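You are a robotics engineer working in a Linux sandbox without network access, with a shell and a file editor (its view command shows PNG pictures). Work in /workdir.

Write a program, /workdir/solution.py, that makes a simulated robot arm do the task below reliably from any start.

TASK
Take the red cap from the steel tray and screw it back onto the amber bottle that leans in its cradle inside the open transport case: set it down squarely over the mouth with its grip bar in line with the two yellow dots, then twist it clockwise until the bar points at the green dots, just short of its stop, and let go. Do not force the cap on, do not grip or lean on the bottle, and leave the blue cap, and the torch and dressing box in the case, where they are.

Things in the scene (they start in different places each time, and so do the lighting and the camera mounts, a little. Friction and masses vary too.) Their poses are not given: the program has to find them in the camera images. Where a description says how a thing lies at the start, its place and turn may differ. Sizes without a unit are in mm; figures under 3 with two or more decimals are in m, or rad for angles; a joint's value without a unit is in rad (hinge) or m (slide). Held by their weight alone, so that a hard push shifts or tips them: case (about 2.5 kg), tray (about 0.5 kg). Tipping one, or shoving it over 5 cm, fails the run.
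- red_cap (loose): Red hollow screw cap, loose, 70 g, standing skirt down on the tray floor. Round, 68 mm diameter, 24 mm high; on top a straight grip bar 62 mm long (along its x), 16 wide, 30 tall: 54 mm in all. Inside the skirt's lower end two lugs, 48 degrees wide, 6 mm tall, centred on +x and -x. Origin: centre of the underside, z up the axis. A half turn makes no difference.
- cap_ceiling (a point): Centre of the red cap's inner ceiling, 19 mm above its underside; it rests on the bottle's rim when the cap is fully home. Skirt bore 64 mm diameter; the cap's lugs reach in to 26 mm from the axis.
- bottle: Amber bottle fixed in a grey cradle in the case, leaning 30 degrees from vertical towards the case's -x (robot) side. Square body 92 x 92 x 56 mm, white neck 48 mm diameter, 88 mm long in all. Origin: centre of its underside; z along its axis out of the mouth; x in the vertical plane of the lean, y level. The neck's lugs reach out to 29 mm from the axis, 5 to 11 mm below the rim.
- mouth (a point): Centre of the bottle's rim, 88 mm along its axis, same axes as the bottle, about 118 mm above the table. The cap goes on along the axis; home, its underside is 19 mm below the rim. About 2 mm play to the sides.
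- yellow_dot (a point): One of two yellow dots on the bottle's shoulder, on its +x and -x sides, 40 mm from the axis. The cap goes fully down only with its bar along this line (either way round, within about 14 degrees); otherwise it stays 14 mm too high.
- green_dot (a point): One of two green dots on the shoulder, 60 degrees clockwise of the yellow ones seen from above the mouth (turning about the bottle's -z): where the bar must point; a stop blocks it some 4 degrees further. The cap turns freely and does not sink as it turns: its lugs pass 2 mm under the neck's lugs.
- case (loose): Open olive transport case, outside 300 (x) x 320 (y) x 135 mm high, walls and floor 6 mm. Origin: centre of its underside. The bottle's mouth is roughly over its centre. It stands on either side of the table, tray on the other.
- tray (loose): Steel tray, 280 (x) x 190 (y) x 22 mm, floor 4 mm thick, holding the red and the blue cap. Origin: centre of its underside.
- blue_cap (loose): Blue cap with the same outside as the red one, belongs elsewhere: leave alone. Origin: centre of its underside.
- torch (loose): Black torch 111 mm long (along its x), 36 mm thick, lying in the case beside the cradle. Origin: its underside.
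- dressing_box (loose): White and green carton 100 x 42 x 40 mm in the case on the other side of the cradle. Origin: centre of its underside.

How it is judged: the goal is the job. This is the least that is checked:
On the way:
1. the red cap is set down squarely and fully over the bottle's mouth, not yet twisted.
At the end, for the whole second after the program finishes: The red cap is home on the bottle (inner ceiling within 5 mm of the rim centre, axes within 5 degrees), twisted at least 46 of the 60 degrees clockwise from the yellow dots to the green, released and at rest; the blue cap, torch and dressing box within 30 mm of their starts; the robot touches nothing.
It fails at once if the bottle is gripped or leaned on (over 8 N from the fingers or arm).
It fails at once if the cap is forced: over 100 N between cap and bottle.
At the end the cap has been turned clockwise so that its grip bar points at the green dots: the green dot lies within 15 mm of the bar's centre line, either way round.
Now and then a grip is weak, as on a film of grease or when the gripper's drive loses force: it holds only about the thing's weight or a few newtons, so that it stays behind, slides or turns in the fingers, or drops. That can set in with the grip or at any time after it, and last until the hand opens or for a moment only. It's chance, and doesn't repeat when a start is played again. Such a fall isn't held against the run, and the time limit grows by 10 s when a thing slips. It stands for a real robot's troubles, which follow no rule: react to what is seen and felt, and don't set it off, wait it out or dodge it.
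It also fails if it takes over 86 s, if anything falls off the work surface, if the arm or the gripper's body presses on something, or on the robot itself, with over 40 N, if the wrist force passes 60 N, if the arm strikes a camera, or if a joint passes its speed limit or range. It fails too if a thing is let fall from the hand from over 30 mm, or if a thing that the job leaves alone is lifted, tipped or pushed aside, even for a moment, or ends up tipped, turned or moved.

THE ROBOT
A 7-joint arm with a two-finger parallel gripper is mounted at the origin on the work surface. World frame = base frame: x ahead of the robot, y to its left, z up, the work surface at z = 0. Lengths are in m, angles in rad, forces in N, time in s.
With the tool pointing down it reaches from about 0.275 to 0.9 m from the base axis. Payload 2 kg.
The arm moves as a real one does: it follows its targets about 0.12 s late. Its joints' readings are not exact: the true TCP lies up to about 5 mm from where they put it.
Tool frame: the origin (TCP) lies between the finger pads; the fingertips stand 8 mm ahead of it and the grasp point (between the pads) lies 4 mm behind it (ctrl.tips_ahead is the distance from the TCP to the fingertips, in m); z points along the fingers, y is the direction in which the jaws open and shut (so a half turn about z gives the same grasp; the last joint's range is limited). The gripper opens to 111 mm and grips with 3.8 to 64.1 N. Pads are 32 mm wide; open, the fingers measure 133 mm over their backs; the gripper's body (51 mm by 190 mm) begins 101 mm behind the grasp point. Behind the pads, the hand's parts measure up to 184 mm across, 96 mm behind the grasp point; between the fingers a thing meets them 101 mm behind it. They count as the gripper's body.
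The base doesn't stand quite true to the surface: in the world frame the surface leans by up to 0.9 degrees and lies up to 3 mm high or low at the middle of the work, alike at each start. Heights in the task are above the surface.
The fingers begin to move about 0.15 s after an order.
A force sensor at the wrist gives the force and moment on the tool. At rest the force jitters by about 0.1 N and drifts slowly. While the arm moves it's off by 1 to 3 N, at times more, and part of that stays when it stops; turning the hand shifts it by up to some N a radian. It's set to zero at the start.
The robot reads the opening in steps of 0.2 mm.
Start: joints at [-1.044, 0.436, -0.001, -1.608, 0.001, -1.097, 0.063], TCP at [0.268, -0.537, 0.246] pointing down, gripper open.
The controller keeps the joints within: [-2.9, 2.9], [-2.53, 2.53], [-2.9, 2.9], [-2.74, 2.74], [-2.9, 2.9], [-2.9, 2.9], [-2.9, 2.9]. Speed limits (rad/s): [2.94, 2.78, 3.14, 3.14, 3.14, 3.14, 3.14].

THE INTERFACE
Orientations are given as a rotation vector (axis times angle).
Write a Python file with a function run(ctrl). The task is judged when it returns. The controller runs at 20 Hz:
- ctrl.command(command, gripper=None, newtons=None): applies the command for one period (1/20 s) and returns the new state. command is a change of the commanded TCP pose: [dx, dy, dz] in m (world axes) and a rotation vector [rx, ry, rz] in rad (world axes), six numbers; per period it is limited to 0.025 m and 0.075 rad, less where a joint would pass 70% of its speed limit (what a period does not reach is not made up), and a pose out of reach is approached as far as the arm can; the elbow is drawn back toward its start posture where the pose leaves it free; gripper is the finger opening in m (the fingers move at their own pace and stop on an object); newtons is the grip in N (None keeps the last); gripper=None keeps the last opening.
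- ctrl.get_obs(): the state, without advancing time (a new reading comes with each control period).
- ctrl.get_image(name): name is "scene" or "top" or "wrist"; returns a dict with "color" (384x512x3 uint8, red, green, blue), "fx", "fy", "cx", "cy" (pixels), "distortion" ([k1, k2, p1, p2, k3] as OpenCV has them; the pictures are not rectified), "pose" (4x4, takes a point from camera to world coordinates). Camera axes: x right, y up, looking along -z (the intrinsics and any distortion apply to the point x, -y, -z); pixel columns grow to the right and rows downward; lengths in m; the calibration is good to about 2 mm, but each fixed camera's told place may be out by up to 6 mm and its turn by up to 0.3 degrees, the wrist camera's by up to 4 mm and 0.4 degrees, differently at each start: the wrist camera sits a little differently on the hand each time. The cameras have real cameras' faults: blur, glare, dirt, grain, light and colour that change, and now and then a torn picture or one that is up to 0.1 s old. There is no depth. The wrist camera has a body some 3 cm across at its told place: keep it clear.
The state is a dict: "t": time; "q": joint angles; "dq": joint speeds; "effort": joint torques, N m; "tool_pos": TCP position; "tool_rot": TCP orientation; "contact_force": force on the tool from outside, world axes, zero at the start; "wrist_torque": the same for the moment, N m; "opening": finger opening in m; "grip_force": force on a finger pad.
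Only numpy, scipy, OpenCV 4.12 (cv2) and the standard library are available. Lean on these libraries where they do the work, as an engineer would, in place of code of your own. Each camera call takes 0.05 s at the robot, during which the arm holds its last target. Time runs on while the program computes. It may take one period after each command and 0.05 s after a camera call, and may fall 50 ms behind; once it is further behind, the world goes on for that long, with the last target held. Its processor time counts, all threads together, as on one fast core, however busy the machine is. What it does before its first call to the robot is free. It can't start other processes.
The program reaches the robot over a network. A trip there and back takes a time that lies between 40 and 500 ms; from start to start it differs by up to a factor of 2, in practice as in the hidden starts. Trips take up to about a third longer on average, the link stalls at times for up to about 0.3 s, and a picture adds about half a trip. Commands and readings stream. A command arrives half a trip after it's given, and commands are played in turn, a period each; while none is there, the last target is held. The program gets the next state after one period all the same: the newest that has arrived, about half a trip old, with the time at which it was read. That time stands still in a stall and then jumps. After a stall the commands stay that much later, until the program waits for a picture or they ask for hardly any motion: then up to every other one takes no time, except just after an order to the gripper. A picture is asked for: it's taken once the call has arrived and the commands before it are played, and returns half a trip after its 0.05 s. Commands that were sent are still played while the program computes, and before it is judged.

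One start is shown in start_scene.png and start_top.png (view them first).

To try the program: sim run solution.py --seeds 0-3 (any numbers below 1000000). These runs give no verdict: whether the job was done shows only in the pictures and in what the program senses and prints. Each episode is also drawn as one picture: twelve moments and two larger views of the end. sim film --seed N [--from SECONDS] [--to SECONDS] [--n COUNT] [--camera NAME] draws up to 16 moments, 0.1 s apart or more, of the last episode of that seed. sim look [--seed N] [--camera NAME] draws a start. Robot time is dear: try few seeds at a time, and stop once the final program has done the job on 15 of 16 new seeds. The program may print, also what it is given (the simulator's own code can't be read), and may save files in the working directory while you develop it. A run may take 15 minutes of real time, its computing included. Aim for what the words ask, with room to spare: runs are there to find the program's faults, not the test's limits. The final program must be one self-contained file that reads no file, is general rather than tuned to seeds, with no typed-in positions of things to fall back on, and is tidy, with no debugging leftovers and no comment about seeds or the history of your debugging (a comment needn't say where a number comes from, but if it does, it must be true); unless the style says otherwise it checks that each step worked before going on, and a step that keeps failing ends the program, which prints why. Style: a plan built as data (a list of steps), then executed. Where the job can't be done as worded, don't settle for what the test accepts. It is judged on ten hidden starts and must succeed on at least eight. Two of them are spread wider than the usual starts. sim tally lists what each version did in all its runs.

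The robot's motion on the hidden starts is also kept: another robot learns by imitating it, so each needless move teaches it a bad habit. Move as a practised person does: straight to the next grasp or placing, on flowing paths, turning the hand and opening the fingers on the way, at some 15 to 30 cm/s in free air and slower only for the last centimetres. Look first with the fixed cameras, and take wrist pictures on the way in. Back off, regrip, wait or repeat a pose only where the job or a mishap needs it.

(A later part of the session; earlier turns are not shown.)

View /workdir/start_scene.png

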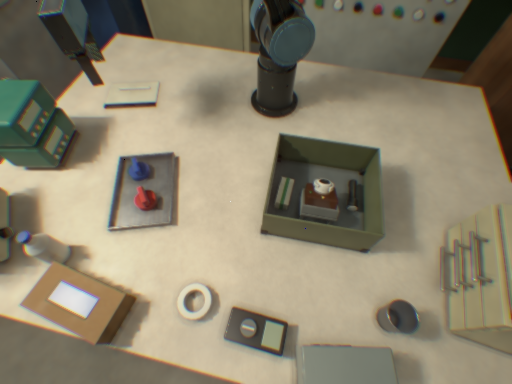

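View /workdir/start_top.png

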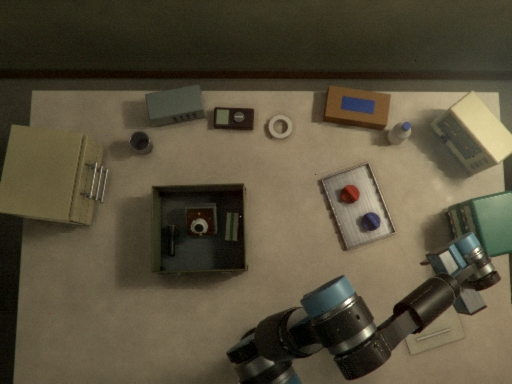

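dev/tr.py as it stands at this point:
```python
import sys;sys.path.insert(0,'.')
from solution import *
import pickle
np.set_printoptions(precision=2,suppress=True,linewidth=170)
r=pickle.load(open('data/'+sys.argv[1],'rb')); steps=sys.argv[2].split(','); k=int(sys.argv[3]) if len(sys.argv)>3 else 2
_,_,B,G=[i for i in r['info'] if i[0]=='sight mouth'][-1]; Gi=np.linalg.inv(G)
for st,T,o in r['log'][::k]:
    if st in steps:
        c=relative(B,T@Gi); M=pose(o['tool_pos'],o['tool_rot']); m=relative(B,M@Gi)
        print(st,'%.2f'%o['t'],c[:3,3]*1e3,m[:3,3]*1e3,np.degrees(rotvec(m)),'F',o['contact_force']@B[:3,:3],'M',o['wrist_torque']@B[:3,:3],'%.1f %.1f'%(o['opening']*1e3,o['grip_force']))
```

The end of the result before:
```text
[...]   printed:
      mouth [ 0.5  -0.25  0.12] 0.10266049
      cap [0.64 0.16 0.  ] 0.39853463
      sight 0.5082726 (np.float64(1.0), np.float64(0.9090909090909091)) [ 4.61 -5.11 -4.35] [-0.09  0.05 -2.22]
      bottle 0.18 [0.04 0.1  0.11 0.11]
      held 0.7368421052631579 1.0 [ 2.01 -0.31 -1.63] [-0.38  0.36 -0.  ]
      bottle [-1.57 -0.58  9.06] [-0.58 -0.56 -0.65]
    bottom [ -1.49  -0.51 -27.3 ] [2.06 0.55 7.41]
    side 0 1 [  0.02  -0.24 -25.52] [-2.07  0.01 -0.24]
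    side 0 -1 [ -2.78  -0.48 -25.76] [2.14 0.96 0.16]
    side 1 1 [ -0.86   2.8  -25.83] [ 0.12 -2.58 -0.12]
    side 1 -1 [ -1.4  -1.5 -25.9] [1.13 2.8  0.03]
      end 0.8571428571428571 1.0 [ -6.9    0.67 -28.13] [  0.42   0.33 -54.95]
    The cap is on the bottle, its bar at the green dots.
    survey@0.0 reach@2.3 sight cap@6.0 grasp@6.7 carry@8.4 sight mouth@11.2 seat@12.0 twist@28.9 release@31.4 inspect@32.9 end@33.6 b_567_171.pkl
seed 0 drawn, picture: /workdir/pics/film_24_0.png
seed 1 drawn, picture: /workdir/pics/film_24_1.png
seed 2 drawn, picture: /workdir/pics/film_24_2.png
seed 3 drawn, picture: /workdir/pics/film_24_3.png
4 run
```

```bash
cd /workdir; python3 dev/tr.py b_265_176.pkl seat 3 | sed -n 8,36p; echo;  python3 dev/tr.py b_567_171.pkl seat 3 | sed -n 18,48p; python3 dev/tr.py b_567_171.pkl twist,release 3;  python3 - <<'E'
import pickle,numpy as np,cv2
np.set_printoptions(precision=3,suppress=True)
r=pickle.load(open('data/b_129_163.pkl','rb'))
for st,T,o in r['log'][-36:]: print(st,'%.2f'%o['t'],T[:3,3],o['tool_pos'],o['contact_force'],o['opening'],'%.1f'%o['grip_force'])
rows=[]
for f in ('b_904_176','b_265_176','b_567_171'):
    r=pickle.load(open('data/%s.pkl'%f,'rb')); rows.append(np.hstack([cv2.resize(s[2]['color'][60:290,190:370],None,fx=2,fy=2,interpolation=cv2.INTER_CUBIC) for s in r['shots'][3:]]))
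cv2.imwrite('dev/v.png',np.vstack(rows)[...,::-1])
E
```

View /workdir/dev/v.png

```text
seat 11.57 [-2.  0. 10.] [-1.58 -0.7  18.4 ] [-0.06  0.02  0.05] F [-0.17  0.02 -1.39] M [ 0.    0.22 -0.  ] 15.9 20.0
seat 11.73 [-2.  0. 10.] [-2.3  -1.01 10.74] [-0.1   0.05  0.07] F [-0.36  0.   -1.18] M [-0.    0.24  0.01] 15.9 20.0
seat 11.88 [-2.  0. 10.] [-1.24 -0.4  10.58] [ 0.   -0.1   0.08] F [-0.13 -0.17 -0.73] M [0.   0.24 0.  ] 15.9 20.0
seat 12.03 [-2.  0. 10.] [-0.62 -0.02 11.15] [ 0.06 -0.19  0.03] F [ 0.11 -0.09 -0.65] M [-0.    0.24  0.  ] 15.9 20.0
seat 12.61 [-2.    0.    9.52] [-1.45 -0.24 10.5 ] [ 0.   -0.08  0.03] F [-0.28 -0.27 -0.96] M [-0.01  0.24  0.01] 15.9 20.0
seat 12.75 [-2.   0.   7.3] [-1.48 -0.25 10.5 ] [ 0.   -0.08  0.03] F [-0.22 -0.01 -0.89] M [-0.    0.25 -0.  ] 15.9 20.0
seat 12.91 [-2.    0.    4.33] [-1.06 -0.3  10.05] [ 0.03 -0.11 -0.02] F [-0.25  0.05 -0.72] M [ 0.    0.25 -0.01] 15.9 20.0
seat 13.06 [-2.    0.    1.35] [-1.01 -0.73  7.76] [-0.02 -0.11 -0.05] F [-0.13 -0.03 -0.97] M [-0.01  0.24  0.  ] 15.9 20.0
seat 13.21 [-2.    0.   -1.63] [-1.48 -0.39  5.01] [-0.01 -0.07  0.01] F [-0.53 -0.12 -0.76] M [-0.    0.24 -0.  ] 15.9 20.0
seat 13.36 [-2.    0.   -4.61] [-1.43 -0.41  2.08] [-0.01 -0.07  0.  ] F [-0.32 -0.06 -0.7 ] M [-0.    0.24 -0.01] 15.9 20.0
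seat 13.51 [-2.    0.   -7.59] [-1.41 -0.39 -0.87] [-0.01 -0.08  0.  ] F [-0.43  0.18 -0.46] M [-0.01  0.24 -0.  ] 15.9 20.0
seat 13.65 [ -2.     0.   -10.56] [-1.38 -0.39 -3.65] [-0.   -0.08  0.  ] F [-0.07  0.2  -0.66] M [ 0.    0.24 -0.  ] 15.9 20.0
seat 13.81 [ -2.     0.   -13.54] [-1.38 -0.37 -6.62] [-0.   -0.08  0.  ] F [-0.29  0.05 -0.59] M [ 0.01  0.25 -0.  ] 15.9 20.0
seat 13.95 [ -2.     0.   -16.12] [-1.33 -0.39 -9.41] [-0.   -0.09 -0.  ] F [-0.45  0.09 -0.74] M [-0.    0.24  0.01] 15.9 20.0
seat 14.12 [ -2.   0. -17.] [ -2.26  -0.84 -12.56] [-0.06  0.02  0.  ] F [-2.22  0.33  1.65] M [ 0.04  0.97 -0.01] 15.9 20.0
seat 14.27 [ -2.    0.  -16.1] [ -2.58  -0.93 -15.32] [-0.07  0.04  0.02] F [-3.38  0.46 -0.05] M [ 0.05  1.02 -0.02] 15.9 20.0
seat 14.41 [ -2.     0.   -13.52] [ -2.58  -0.95 -16.45] [-0.08  0.05  0.02] F [-3.83  0.28  0.33] M [ 0.05  1.29 -0.01] 15.9 20.0
seat 14.55 [ -2.     0.   -11.77] [ -2.52  -0.87 -16.16] [-0.06  0.02  0.01] F [-5.64 -0.14 -2.14] M [-0.07  1.38  0.03] 15.9 20.0
seat 14.71 [ -2.     0.   -11.56] [ -2.44  -0.75 -14.14] [-0.07  0.03  0.03] F [-5.36  0.22 -2.47] M [-0.03  1.41  0.  ] 15.9 20.0
seat 14.86 [ -2.     0.   -11.56] [ -1.3   -0.34 -11.46] [ 0.   -0.1   0.01] F [-4.33 -0.4   1.18] M [-0.15  1.36  0.03] 15.9 20.0
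seat 15.02 [ -2.     0.   -11.56] [ -0.72  -0.13 -10.68] [ 0.05 -0.16 -0.02] F [-4.28 -0.57  0.75] M [-0.16  1.31  0.05] 15.9 20.0
seat 15.14 [ -2.     0.   -11.56] [ -0.59  -0.13 -10.53] [ 0.06 -0.17 -0.04] F [-3.81 -0.09  1.25] M [-0.11  1.31  0.02] 15.9 20.0
seat 15.30 [ -2.     0.   -11.56] [ -0.76  -0.16 -10.8 ] [ 0.04 -0.14 -0.02] F [-3.27 -0.01  3.14] M [-0.1   1.32  0.02] 15.9 20.0
seat 15.89 [ -1.78  -0.   -11.56] [ -1.13  -0.23 -11.09] [ 0.01 -0.11  0.01] F [-2.25 -0.16  2.03] M [-0.11  0.95  0.03] 15.9 20.0
seat 16.04 [ -1.23   0.   -11.56] [ -1.14  -0.23 -11.09] [ 0.01 -0.11  0.01] F [-2.28 -0.25  1.94] M [-0.14  0.92  0.04] 15.9 20.0
seat 16.19 [ -0.63   0.   -11.56] [ -1.08  -0.33 -11.08] [ 0.02 -0.1  -0.03] F [-2.86  0.8   1.43] M [ 0.1   1.1  -0.05] 15.9 20.0
seat 16.32 [ -1.47   0.   -11.56] [ -0.98  -0.43 -11.06] [-0.01 -0.06 -0.02] F [-3.41  0.88  1.25] M [ 0.14  1.27 -0.07] 15.9 20.0
seat 16.48 [ -2.     0.   -11.56] [ -0.83  -0.58 -11.02] [-0.03 -0.02 -0.  ] F [-4.49  0.97  1.7 ] M [ 0.18  1.54 -0.07] 15.9 20.0
seat 16.64 [ -2.     0.   -11.56] [ -0.9   -0.62 -10.98] [-0.04 -0.05  0.02] F [-3.27  0.42  1.37] M [ 0.05  1.2  -0.03] 15.9 20.0

seat 15.20 [-2.   -0.   -8.58] [-1.45 -0.49 -0.6 ] [-0.01 -0.09 -0.  ] F [-0.61 -0.3  -0.73] M [-0.01  0.26 -0.  ] 15.9 19.9
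seat 15.34 [ -2.    -0.   -11.56] [-1.4  -0.46 -3.39] [-0.   -0.09  0.  ] F [-0.68 -0.03 -0.67] M [ 0.    0.26 -0.  ] 15.9 19.9
seat 15.49 [ -2.     0.   -14.53] [-1.44 -0.46 -6.39] [-0.   -0.08  0.  ] F [-0.88 -0.25 -1.07] M [-0.    0.26  0.  ] 15.9 19.9
seat 15.65 [ -2.     0.   -16.61] [-1.44 -0.47 -9.54] [-0.   -0.08  0.  ] F [-0.12  0.18 -0.87] M [-0.    0.25  0.  ] 15.9 19.9
seat 15.79 [ -2.   -0.  -17.1] [ -1.44  -0.46 -12.35] [-0.   -0.08  0.  ] F [-0.37 -0.04 -1.08] M [-0.01  0.26 -0.  ] 15.9 19.9
seat 15.93 [ -2.     0.   -17.55] [ -1.49  -0.43 -14.87] [ 0.   -0.08 -0.  ] F [-0.59 -0.31 -0.89] M [-0.    0.25  0.01] 15.9 19.9
seat 16.08 [ -2.    -0.   -18.15] [ -1.64  -0.38 -16.47] [ 0.01 -0.06 -0.  ] F [-1.04 -0.08 -1.25] M [-0.01  0.26  0.  ] 15.9 19.9
seat 16.25 [ -2.     0.   -18.75] [ -1.59  -0.47 -16.84] [ 0.   -0.07 -0.01] F [-0.78 -0.23 -0.78] M [-0.01  0.27  0.  ] 15.9 19.9
seat 16.40 [ -2.    -0.   -19.34] [ -1.38  -0.49 -17.23] [-0.01 -0.09  0.  ] F [-1.01 -0.45 -0.65] M [-0.    0.25 -0.  ] 15.9 19.9
seat 16.55 [ -2.     0.   -19.94] [ -1.22  -0.51 -17.7 ] [-0.01 -0.11  0.01] F [-0.86 -0.25 -0.84] M [-0.    0.26  0.01] 15.9 19.9
seat 16.69 [ -2.    -0.   -20.54] [ -1.36  -0.47 -18.39] [-0.01 -0.09  0.  ] F [-1.19 -0.32 -0.87] M [-0.    0.26 -0.  ] 15.9 19.9
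seat 16.85 [ -2.     0.   -21.14] [ -1.44  -0.46 -19.1 ] [-0.   -0.09 -0.  ] F [-1.14 -0.21 -0.95] M [-0.01  0.27  0.  ] 15.9 19.9
seat 16.99 [ -2.     0.   -21.74] [ -1.44  -0.46 -19.63] [-0.   -0.09 -0.  ] F [-1.01 -0.07 -0.84] M [ 0.    0.26 -0.  ] 15.9 19.9
seat 17.15 [ -2.     0.   -22.34] [ -1.44  -0.45 -20.26] [-0.   -0.09  0.  ] F [-0.73 -0.07 -0.86] M [ 0.    0.26 -0.  ] 15.9 19.9
seat 17.27 [ -2.    -0.   -22.93] [ -1.44  -0.46 -20.76] [-0.   -0.09  0.  ] F [-0.82 -0.15 -1.14] M [-0.01  0.26  0.  ] 15.9 19.9
seat 17.43 [ -2.    -0.   -23.53] [ -1.45  -0.45 -21.4 ] [-0.   -0.09  0.  ] F [-0.87  0.06 -0.61] M [-0.    0.27 -0.  ] 15.9 19.9
seat 17.60 [ -2.     0.   -24.13] [ -1.45  -0.45 -22.06] [-0.   -0.08  0.  ] F [-0.65  0.2  -0.84] M [-0.01  0.27 -0.01] 15.9 19.9
seat 17.73 [ -2.     0.   -24.73] [ -1.45  -0.46 -22.59] [-0.   -0.08 -0.  ] F [-0.77  0.17 -0.94] M [-0.    0.26 -0.  ] 15.9 19.9
seat 17.88 [ -2.    -0.   -25.33] [ -1.43  -0.46 -23.19] [-0.   -0.09  0.  ] F [-0.69  0.1  -1.09] M [-0.01  0.26  0.  ] 15.9 19.9
seat 18.03 [ -2.    -0.   -25.93] [ -1.45  -0.45 -23.79] [-0.   -0.08 -0.  ] F [-0.62 -0.11 -0.63] M [-0.    0.26  0.  ] 15.9 19.9
seat 18.16 [ -2.     0.   -26.52] [ -1.45  -0.46 -24.29] [-0.   -0.09  0.  ] F [-0.51 -0.33 -0.6 ] M [-0.01  0.26  0.01] 15.9 19.9
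seat 18.32 [ -2.     0.   -27.12] [ -1.44  -0.46 -24.92] [-0.   -0.09 -0.  ] F [-0.28 -0.11 -0.82] M [-0.01  0.25 -0.  ] 15.9 19.9
seat 18.49 [ -2.     0.   -27.72] [ -1.45  -0.46 -25.62] [-0.   -0.09  0.  ] F [-0.33 -0.54 -0.87] M [-0.02  0.26 -0.  ] 15.9 19.9
seat 18.63 [ -2.    -0.   -28.32] [ -1.43  -0.46 -26.18] [-0.   -0.09  0.  ] F [-0.47 -0.31 -1.11] M [-0.01  0.26 -0.01] 15.9 19.9
seat 18.79 [ -2.     0.   -28.92] [ -1.45  -0.46 -26.81] [-0.   -0.09  0.  ] F [-0.59  0.16 -1.08] M [-0.    0.26 -0.  ] 15.9 19.9
seat 18.94 [ -2.     0.   -29.52] [ -1.49  -0.51 -27.3 ] [-0.   -0.07  0.01] F [1.34 0.57 6.3 ] M [ 0.2   0.45 -0.06] 15.9 19.9
seat 19.07 [ -2.     0.   -28.74] [ -1.57  -0.54 -27.33] [ 0.   -0.06 -0.01] F [ 1.63  2.11 11.68] M [ 0.45  0.71 -0.15] 15.9 19.9
seat 19.25 [ -2.    -0.   -26.83] [ -1.6   -0.59 -27.4 ] [ 0.   -0.04 -0.02] F [ 3.45  3.01 21.25] M [ 0.61  1.   -0.24] 15.9 20.0
seat 19.39 [ -2.   -0.  -26.3] [ -1.66  -0.62 -27.42] [ 0.01 -0.02 -0.03] F [ 5.52  4.53 27.32] M [ 1.    1.01 -0.36] 15.9 20.0
seat 19.54 [ -2.   -0.  -26.3] [ -1.79  -0.79 -27.33] [-0.   -0.03 -0.03] F [1.   0.44 5.75] M [ 0.06  0.39 -0.04] 15.9 20.0
seat 19.68 [ -2.   -0.  -26.3] [ -2.03  -0.46 -27.02] [ 0.01 -0.03 -0.02] F [-0.49  0.11 -0.95] M [ 0.01  0.25 -0.01] 15.9 19.9
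twist 29.07 [ -2.   -0.  -26.3] [ -1.42  -0.59 -25.8 ] [-0.01 -0.09 -0.01] F [-0.81 -0.03 -1.22] M [-0.    0.26  0.  ] 15.9 20.0
twist 29.23 [ -2.   -0.  -26.3] [ -1.41  -0.53 -25.79] [-0.01 -0.09 -0.  ] F [-0.67  0.15 -1.08] M [-0.    0.26  0.  ] 15.9 20.0
twist 29.40 [ -2.   -0.  -26.3] [ -1.41  -0.52 -25.78] [-0.02 -0.09 -0.04] F [-0.53  0.2  -0.93] M [-0.01  0.26  0.01] 15.9 20.0
twist 29.55 [ -2.   -0.  -26.3] [ -1.5    0.45 -25.25] [-0.01 -0.09 -1.29] F [-0.86  0.13 -1.08] M [ 0.02  0.26 -0.  ] 15.9 20.0
twist 29.68 [ -2.   -0.  -26.3] [ -0.75   0.1  -24.76] [-0.06 -0.16 -5.03] F [-0.3  0.4 -1.2] M [-0.01  0.25  0.02] 15.9 20.0
twist 29.85 [ -2.   -0.  -26.3] [ -0.99  -0.61 -25.12] [ -0.09  -0.15 -14.65] F [-1.19 -1.19 -2.88] M [-0.4   0.46  0.22] 15.9 20.0
twist 29.99 [ -2.   -0.  -26.3] [ -1.08  -1.58 -25.65] [ -0.16  -0.21 -23.67] F [-0.69 -0.4  -5.56] M [-0.4  -0.03  0.14] 15.9 20.0
twist 30.15 [ -2.   -0.  -26.3] [ -1.44  -1.86 -25.71] [ -0.19  -0.19 -33.74] F [-1.53 -0.24 -6.57] M [-0.56  0.11  0.2 ] 15.9 20.0
twist 30.29 [ -2.   -0.  -26.3] [ -1.64  -1.9  -25.73] [ -0.2   -0.18 -42.77] F [-2.89 -0.38 -7.93] M [-0.63  0.35  0.27] 15.9 20.0
twist 30.45 [ -2.   -0.  -26.3] [ -2.1   -1.79 -25.76] [ -0.16  -0.13 -52.27] F [ -2.85   1.4  -10.51] M [-0.41  0.64  0.31] 15.9 20.0
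twist 30.60 [ -2.   -0.  -26.3] [ -2.59  -1.95 -25.8 ] [ -0.15  -0.08 -57.95] F [-2.82  1.84 -8.43] M [-0.35  0.68  0.3 ] 15.9 20.0
twist 30.73 [ -2.   -0.  -26.3] [ -2.07  -1.67 -25.88] [ -0.14  -0.09 -59.66] F [-0.74  0.11 -2.25] M [-0.34  0.56  0.22] 15.9 20.0
twist 30.88 [ -2.   -0.  -26.3] [ -1.35  -0.48 -25.93] [ -0.02  -0.05 -60.  ] F [-1.98 -0.37 -1.14] M [-0.44  0.88  0.36] 15.9 20.0
twist 31.05 [ -2.   -0.  -26.3] [ -1.31  -0.23 -25.88] [ -0.03  -0.06 -59.99] F [-2.33 -0.58 -3.16] M [-0.64  0.87  0.37] 15.9 20.0
twist 31.18 [ -2.   -0.  -26.3] [ -1.32  -0.23 -25.87] [ -0.03  -0.07 -60.  ] F [-2.24 -0.26 -3.69] M [-0.62  0.79  0.34] 15.9 20.0
twist 31.32 [ -2.   -0.  -26.3] [ -1.32  -0.24 -25.87] [ -0.02  -0.07 -60.01] F [-2.01 -0.01 -4.49] M [-0.59  0.71  0.32] 15.9 20.0
release 31.50 [ -2.   -0.  -26.3] [ -1.32  -0.26 -25.86] [ -0.02  -0.07 -60.01] F [-1.59  0.43 -5.19] M [-0.57  0.62  0.28] 15.9 20.0
release 31.63 [ -2.   -0.  -26.3] [ -1.32  -0.27 -25.86] [ -0.02  -0.08 -60.01] F [-1.5   0.81 -6.04] M [-0.56  0.56  0.26] 15.9 20.0
release 31.79 [ -2.   -0.  -26.3] [ -1.32  -0.28 -25.85] [ -0.03  -0.08 -60.01] F [-1.45  0.97 -6.48] M [-0.54  0.48  0.25] 15.9 20.0
release 31.93 [ -2.   -0.  -26.3] [ -1.32  -0.26 -25.82] [ -0.02  -0.07 -60.01] F [-0.59  0.03 -0.73] M [-0.26  0.43  0.18] 16.3 0.0
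release 32.09 [ -2.   -0.  -26.3] [ -1.09  -1.03 -25.34] [ -0.06  -0.13 -60.01] F [-0.16 -0.21 -0.09] M [-0.28  0.38  0.16] 42.2 0.0
release 32.24 [ -2.     0.   -21.05] [ -1.28  -0.74 -25.51] [ -0.05  -0.1  -60.01] F [ 0.08 -0.02 -0.36] M [-0.27  0.39  0.16] 45.0 0.0
release 32.38 [-2.   -0.   -4.73] [ -1.43  -0.58 -25.68] [ -0.05  -0.08 -60.  ] F [-0.46 -0.08  0.02] M [-0.28  0.39  0.16] 45.0 0.0
release 32.55 [-2. -0. 17.] [ -1.62  -0.75 -24.61] [ -0.08  -0.08 -60.01] F [-0.52 -0.4  -0.86] M [-0.3   0.37  0.16] 45.0 0.0
release 32.68 [-2.   -0.   35.49] [ -1.88   0.39 -16.77] [  0.03   0.05 -59.99] F [ 1.01 -0.13 -0.79] M [-0.3   0.37  0.16] 45.0 0.0
release 32.85 [-2.    0.   43.09] [-1.07  0.02  5.39] [  0.01  -0.07 -59.95] F [-0.35  0.28 -0.17] M [-0.28  0.38  0.16] 45.0 0.0
grasp 8.20 [0.45  0.287 0.044] [0.449 0.288 0.076] [ 0.42   1.13  -0.949] 0.044974 0.0
grasp 8.26 [0.45  0.287 0.043] [0.449 0.287 0.068] [-0.014 -0.258 -0.591] 0.044974 0.0
grasp 8.30 [0.45  0.287 0.043] [0.449 0.287 0.064] [-0.009  0.582 -0.027] 0.044974 0.0
grasp 8.35 [0.45  0.287 0.042] [0.449 0.287 0.059] [-0.086  0.282 -0.587] 0.044974 0.0
grasp 8.41 [0.45  0.287 0.042] [0.449 0.287 0.055] [ 0.628  0.567 -0.312] 0.044974 0.0
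grasp 8.46 [0.45  0.287 0.042] [0.45  0.287 0.052] [ 0.276  0.473 -0.412] 0.044974 0.0
grasp 8.50 [0.45  0.287 0.042] [0.45  0.287 0.05 ] [ 0.646  0.449 -0.231] 0.044974 0.0
grasp 8.54 [0.45  0.287 0.042] [0.45  0.287 0.048] [ 0.198  0.683 -0.478] 0.044974 0.0
grasp 8.58 [0.45  0.287 0.042] [0.45  0.287 0.046] [ 0.323  0.627 -0.456] 0.044974 0.0
grasp 8.62 [0.45  0.287 0.042] [0.45  0.287 0.045] [ 0.252  0.71  -0.543] 0.044974 0.0
grasp 8.68 [0.45  0.287 0.042] [0.45  0.287 0.044] [ 0.315  0.431 -0.442] 0.044974 0.0
grasp 8.72 [0.45  0.287 0.042] [0.45  0.287 0.043] [ 0.183  0.428 -0.396] 0.044974 0.0
grasp 8.79 [0.45  0.287 0.042] [0.45  0.287 0.043] [ 0.356  0.702 -0.173] 0.044974 0.0
grasp 8.85 [0.45  0.287 0.042] [0.45  0.287 0.043] [ 0.267  0.49  -0.148] 0.038805 0.0
grasp 8.90 [0.45  0.287 0.042] [0.45  0.287 0.043] [0.204 0.453 0.089] 0.027064 0.0
grasp 8.95 [0.45  0.287 0.042] [0.45  0.287 0.043] [-0.088  0.182  2.097] 0.01592 20.3
carry 9.01 [0.45  0.287 0.042] [0.45  0.287 0.043] [-0.033  0.41   0.4  ] 0.01592 20.0
carry 9.05 [0.45  0.287 0.043] [0.45  0.287 0.043] [0.067 0.302 1.241] 0.01592 20.0
carry 9.11 [0.45  0.287 0.045] [0.45  0.287 0.043] [0.247 0.098 2.28 ] 0.01592 20.0
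carry 9.14 [0.45  0.287 0.048] [0.45  0.287 0.043] [0.191 0.488 1.256] 0.01592 15.0
carry 9.19 [0.45  0.287 0.052] [0.45  0.287 0.043] [0.352 0.402 0.197] 0.01592 2.9
carry 9.23 [0.45  0.287 0.058] [0.45  0.287 0.043] [0.404 0.652 0.121] 0.01592 1.9
carry 9.29 [0.45  0.287 0.066] [0.45  0.287 0.043] [0.197 0.945 0.014] 0.01592 1.7
carry 9.34 [0.45  0.287 0.076] [0.45  0.287 0.043] [ 0.251  0.48  -0.02 ] 0.01592 1.7
carry 9.38 [0.45  0.287 0.087] [0.45  0.287 0.043] [ 0.288  0.025 -0.29 ] 0.01592 1.7
carry 9.45 [0.45  0.287 0.099] [0.45  0.287 0.043] [ 0.4    0.565 -0.521] 0.01592 1.7
carry 9.50 [0.45  0.287 0.112] [0.45  0.286 0.044] [ 0.508  0.568 -1.121] 0.01592 1.7
carry 9.55 [0.45  0.287 0.126] [0.449 0.286 0.047] [ 0.656  0.998 -1.041] 0.01592 1.7
carry 9.59 [0.45  0.287 0.14 ] [0.449 0.286 0.05 ] [ 0.28   0.854 -1.01 ] 0.01592 1.7
carry 9.64 [0.45  0.287 0.154] [0.449 0.286 0.055] [ 0.218  0.075 -1.629] 0.01592 1.7
carry 9.70 [0.449 0.285 0.168] [0.449 0.286 0.064] [ 0.578  0.212 -0.858] 0.015522000000000001 1.1
carry 9.75 [0.449 0.283 0.181] [0.449 0.286 0.074] [0.143 0.467 0.079] 0.0059700000000000005 0.0
carry 9.78 [0.449 0.278 0.193] [0.45  0.286 0.081] [ 0.473 -0.232 -0.041] 0.0029850000000000002 0.0
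carry 9.85 [0.449 0.274 0.202] [0.45  0.287 0.096] [ 0.4    0.174 -0.31 ] 0.000796 0.0
carry 9.88 [0.449 0.269 0.208] [0.45  0.287 0.105] [ 0.577  0.143 -0.564] 0.000398 0.0
carry 9.95 [0.449 0.267 0.212] [0.45  0.287 0.122] [ 0.388  0.38  -1.012] 0.000398 0.0
```

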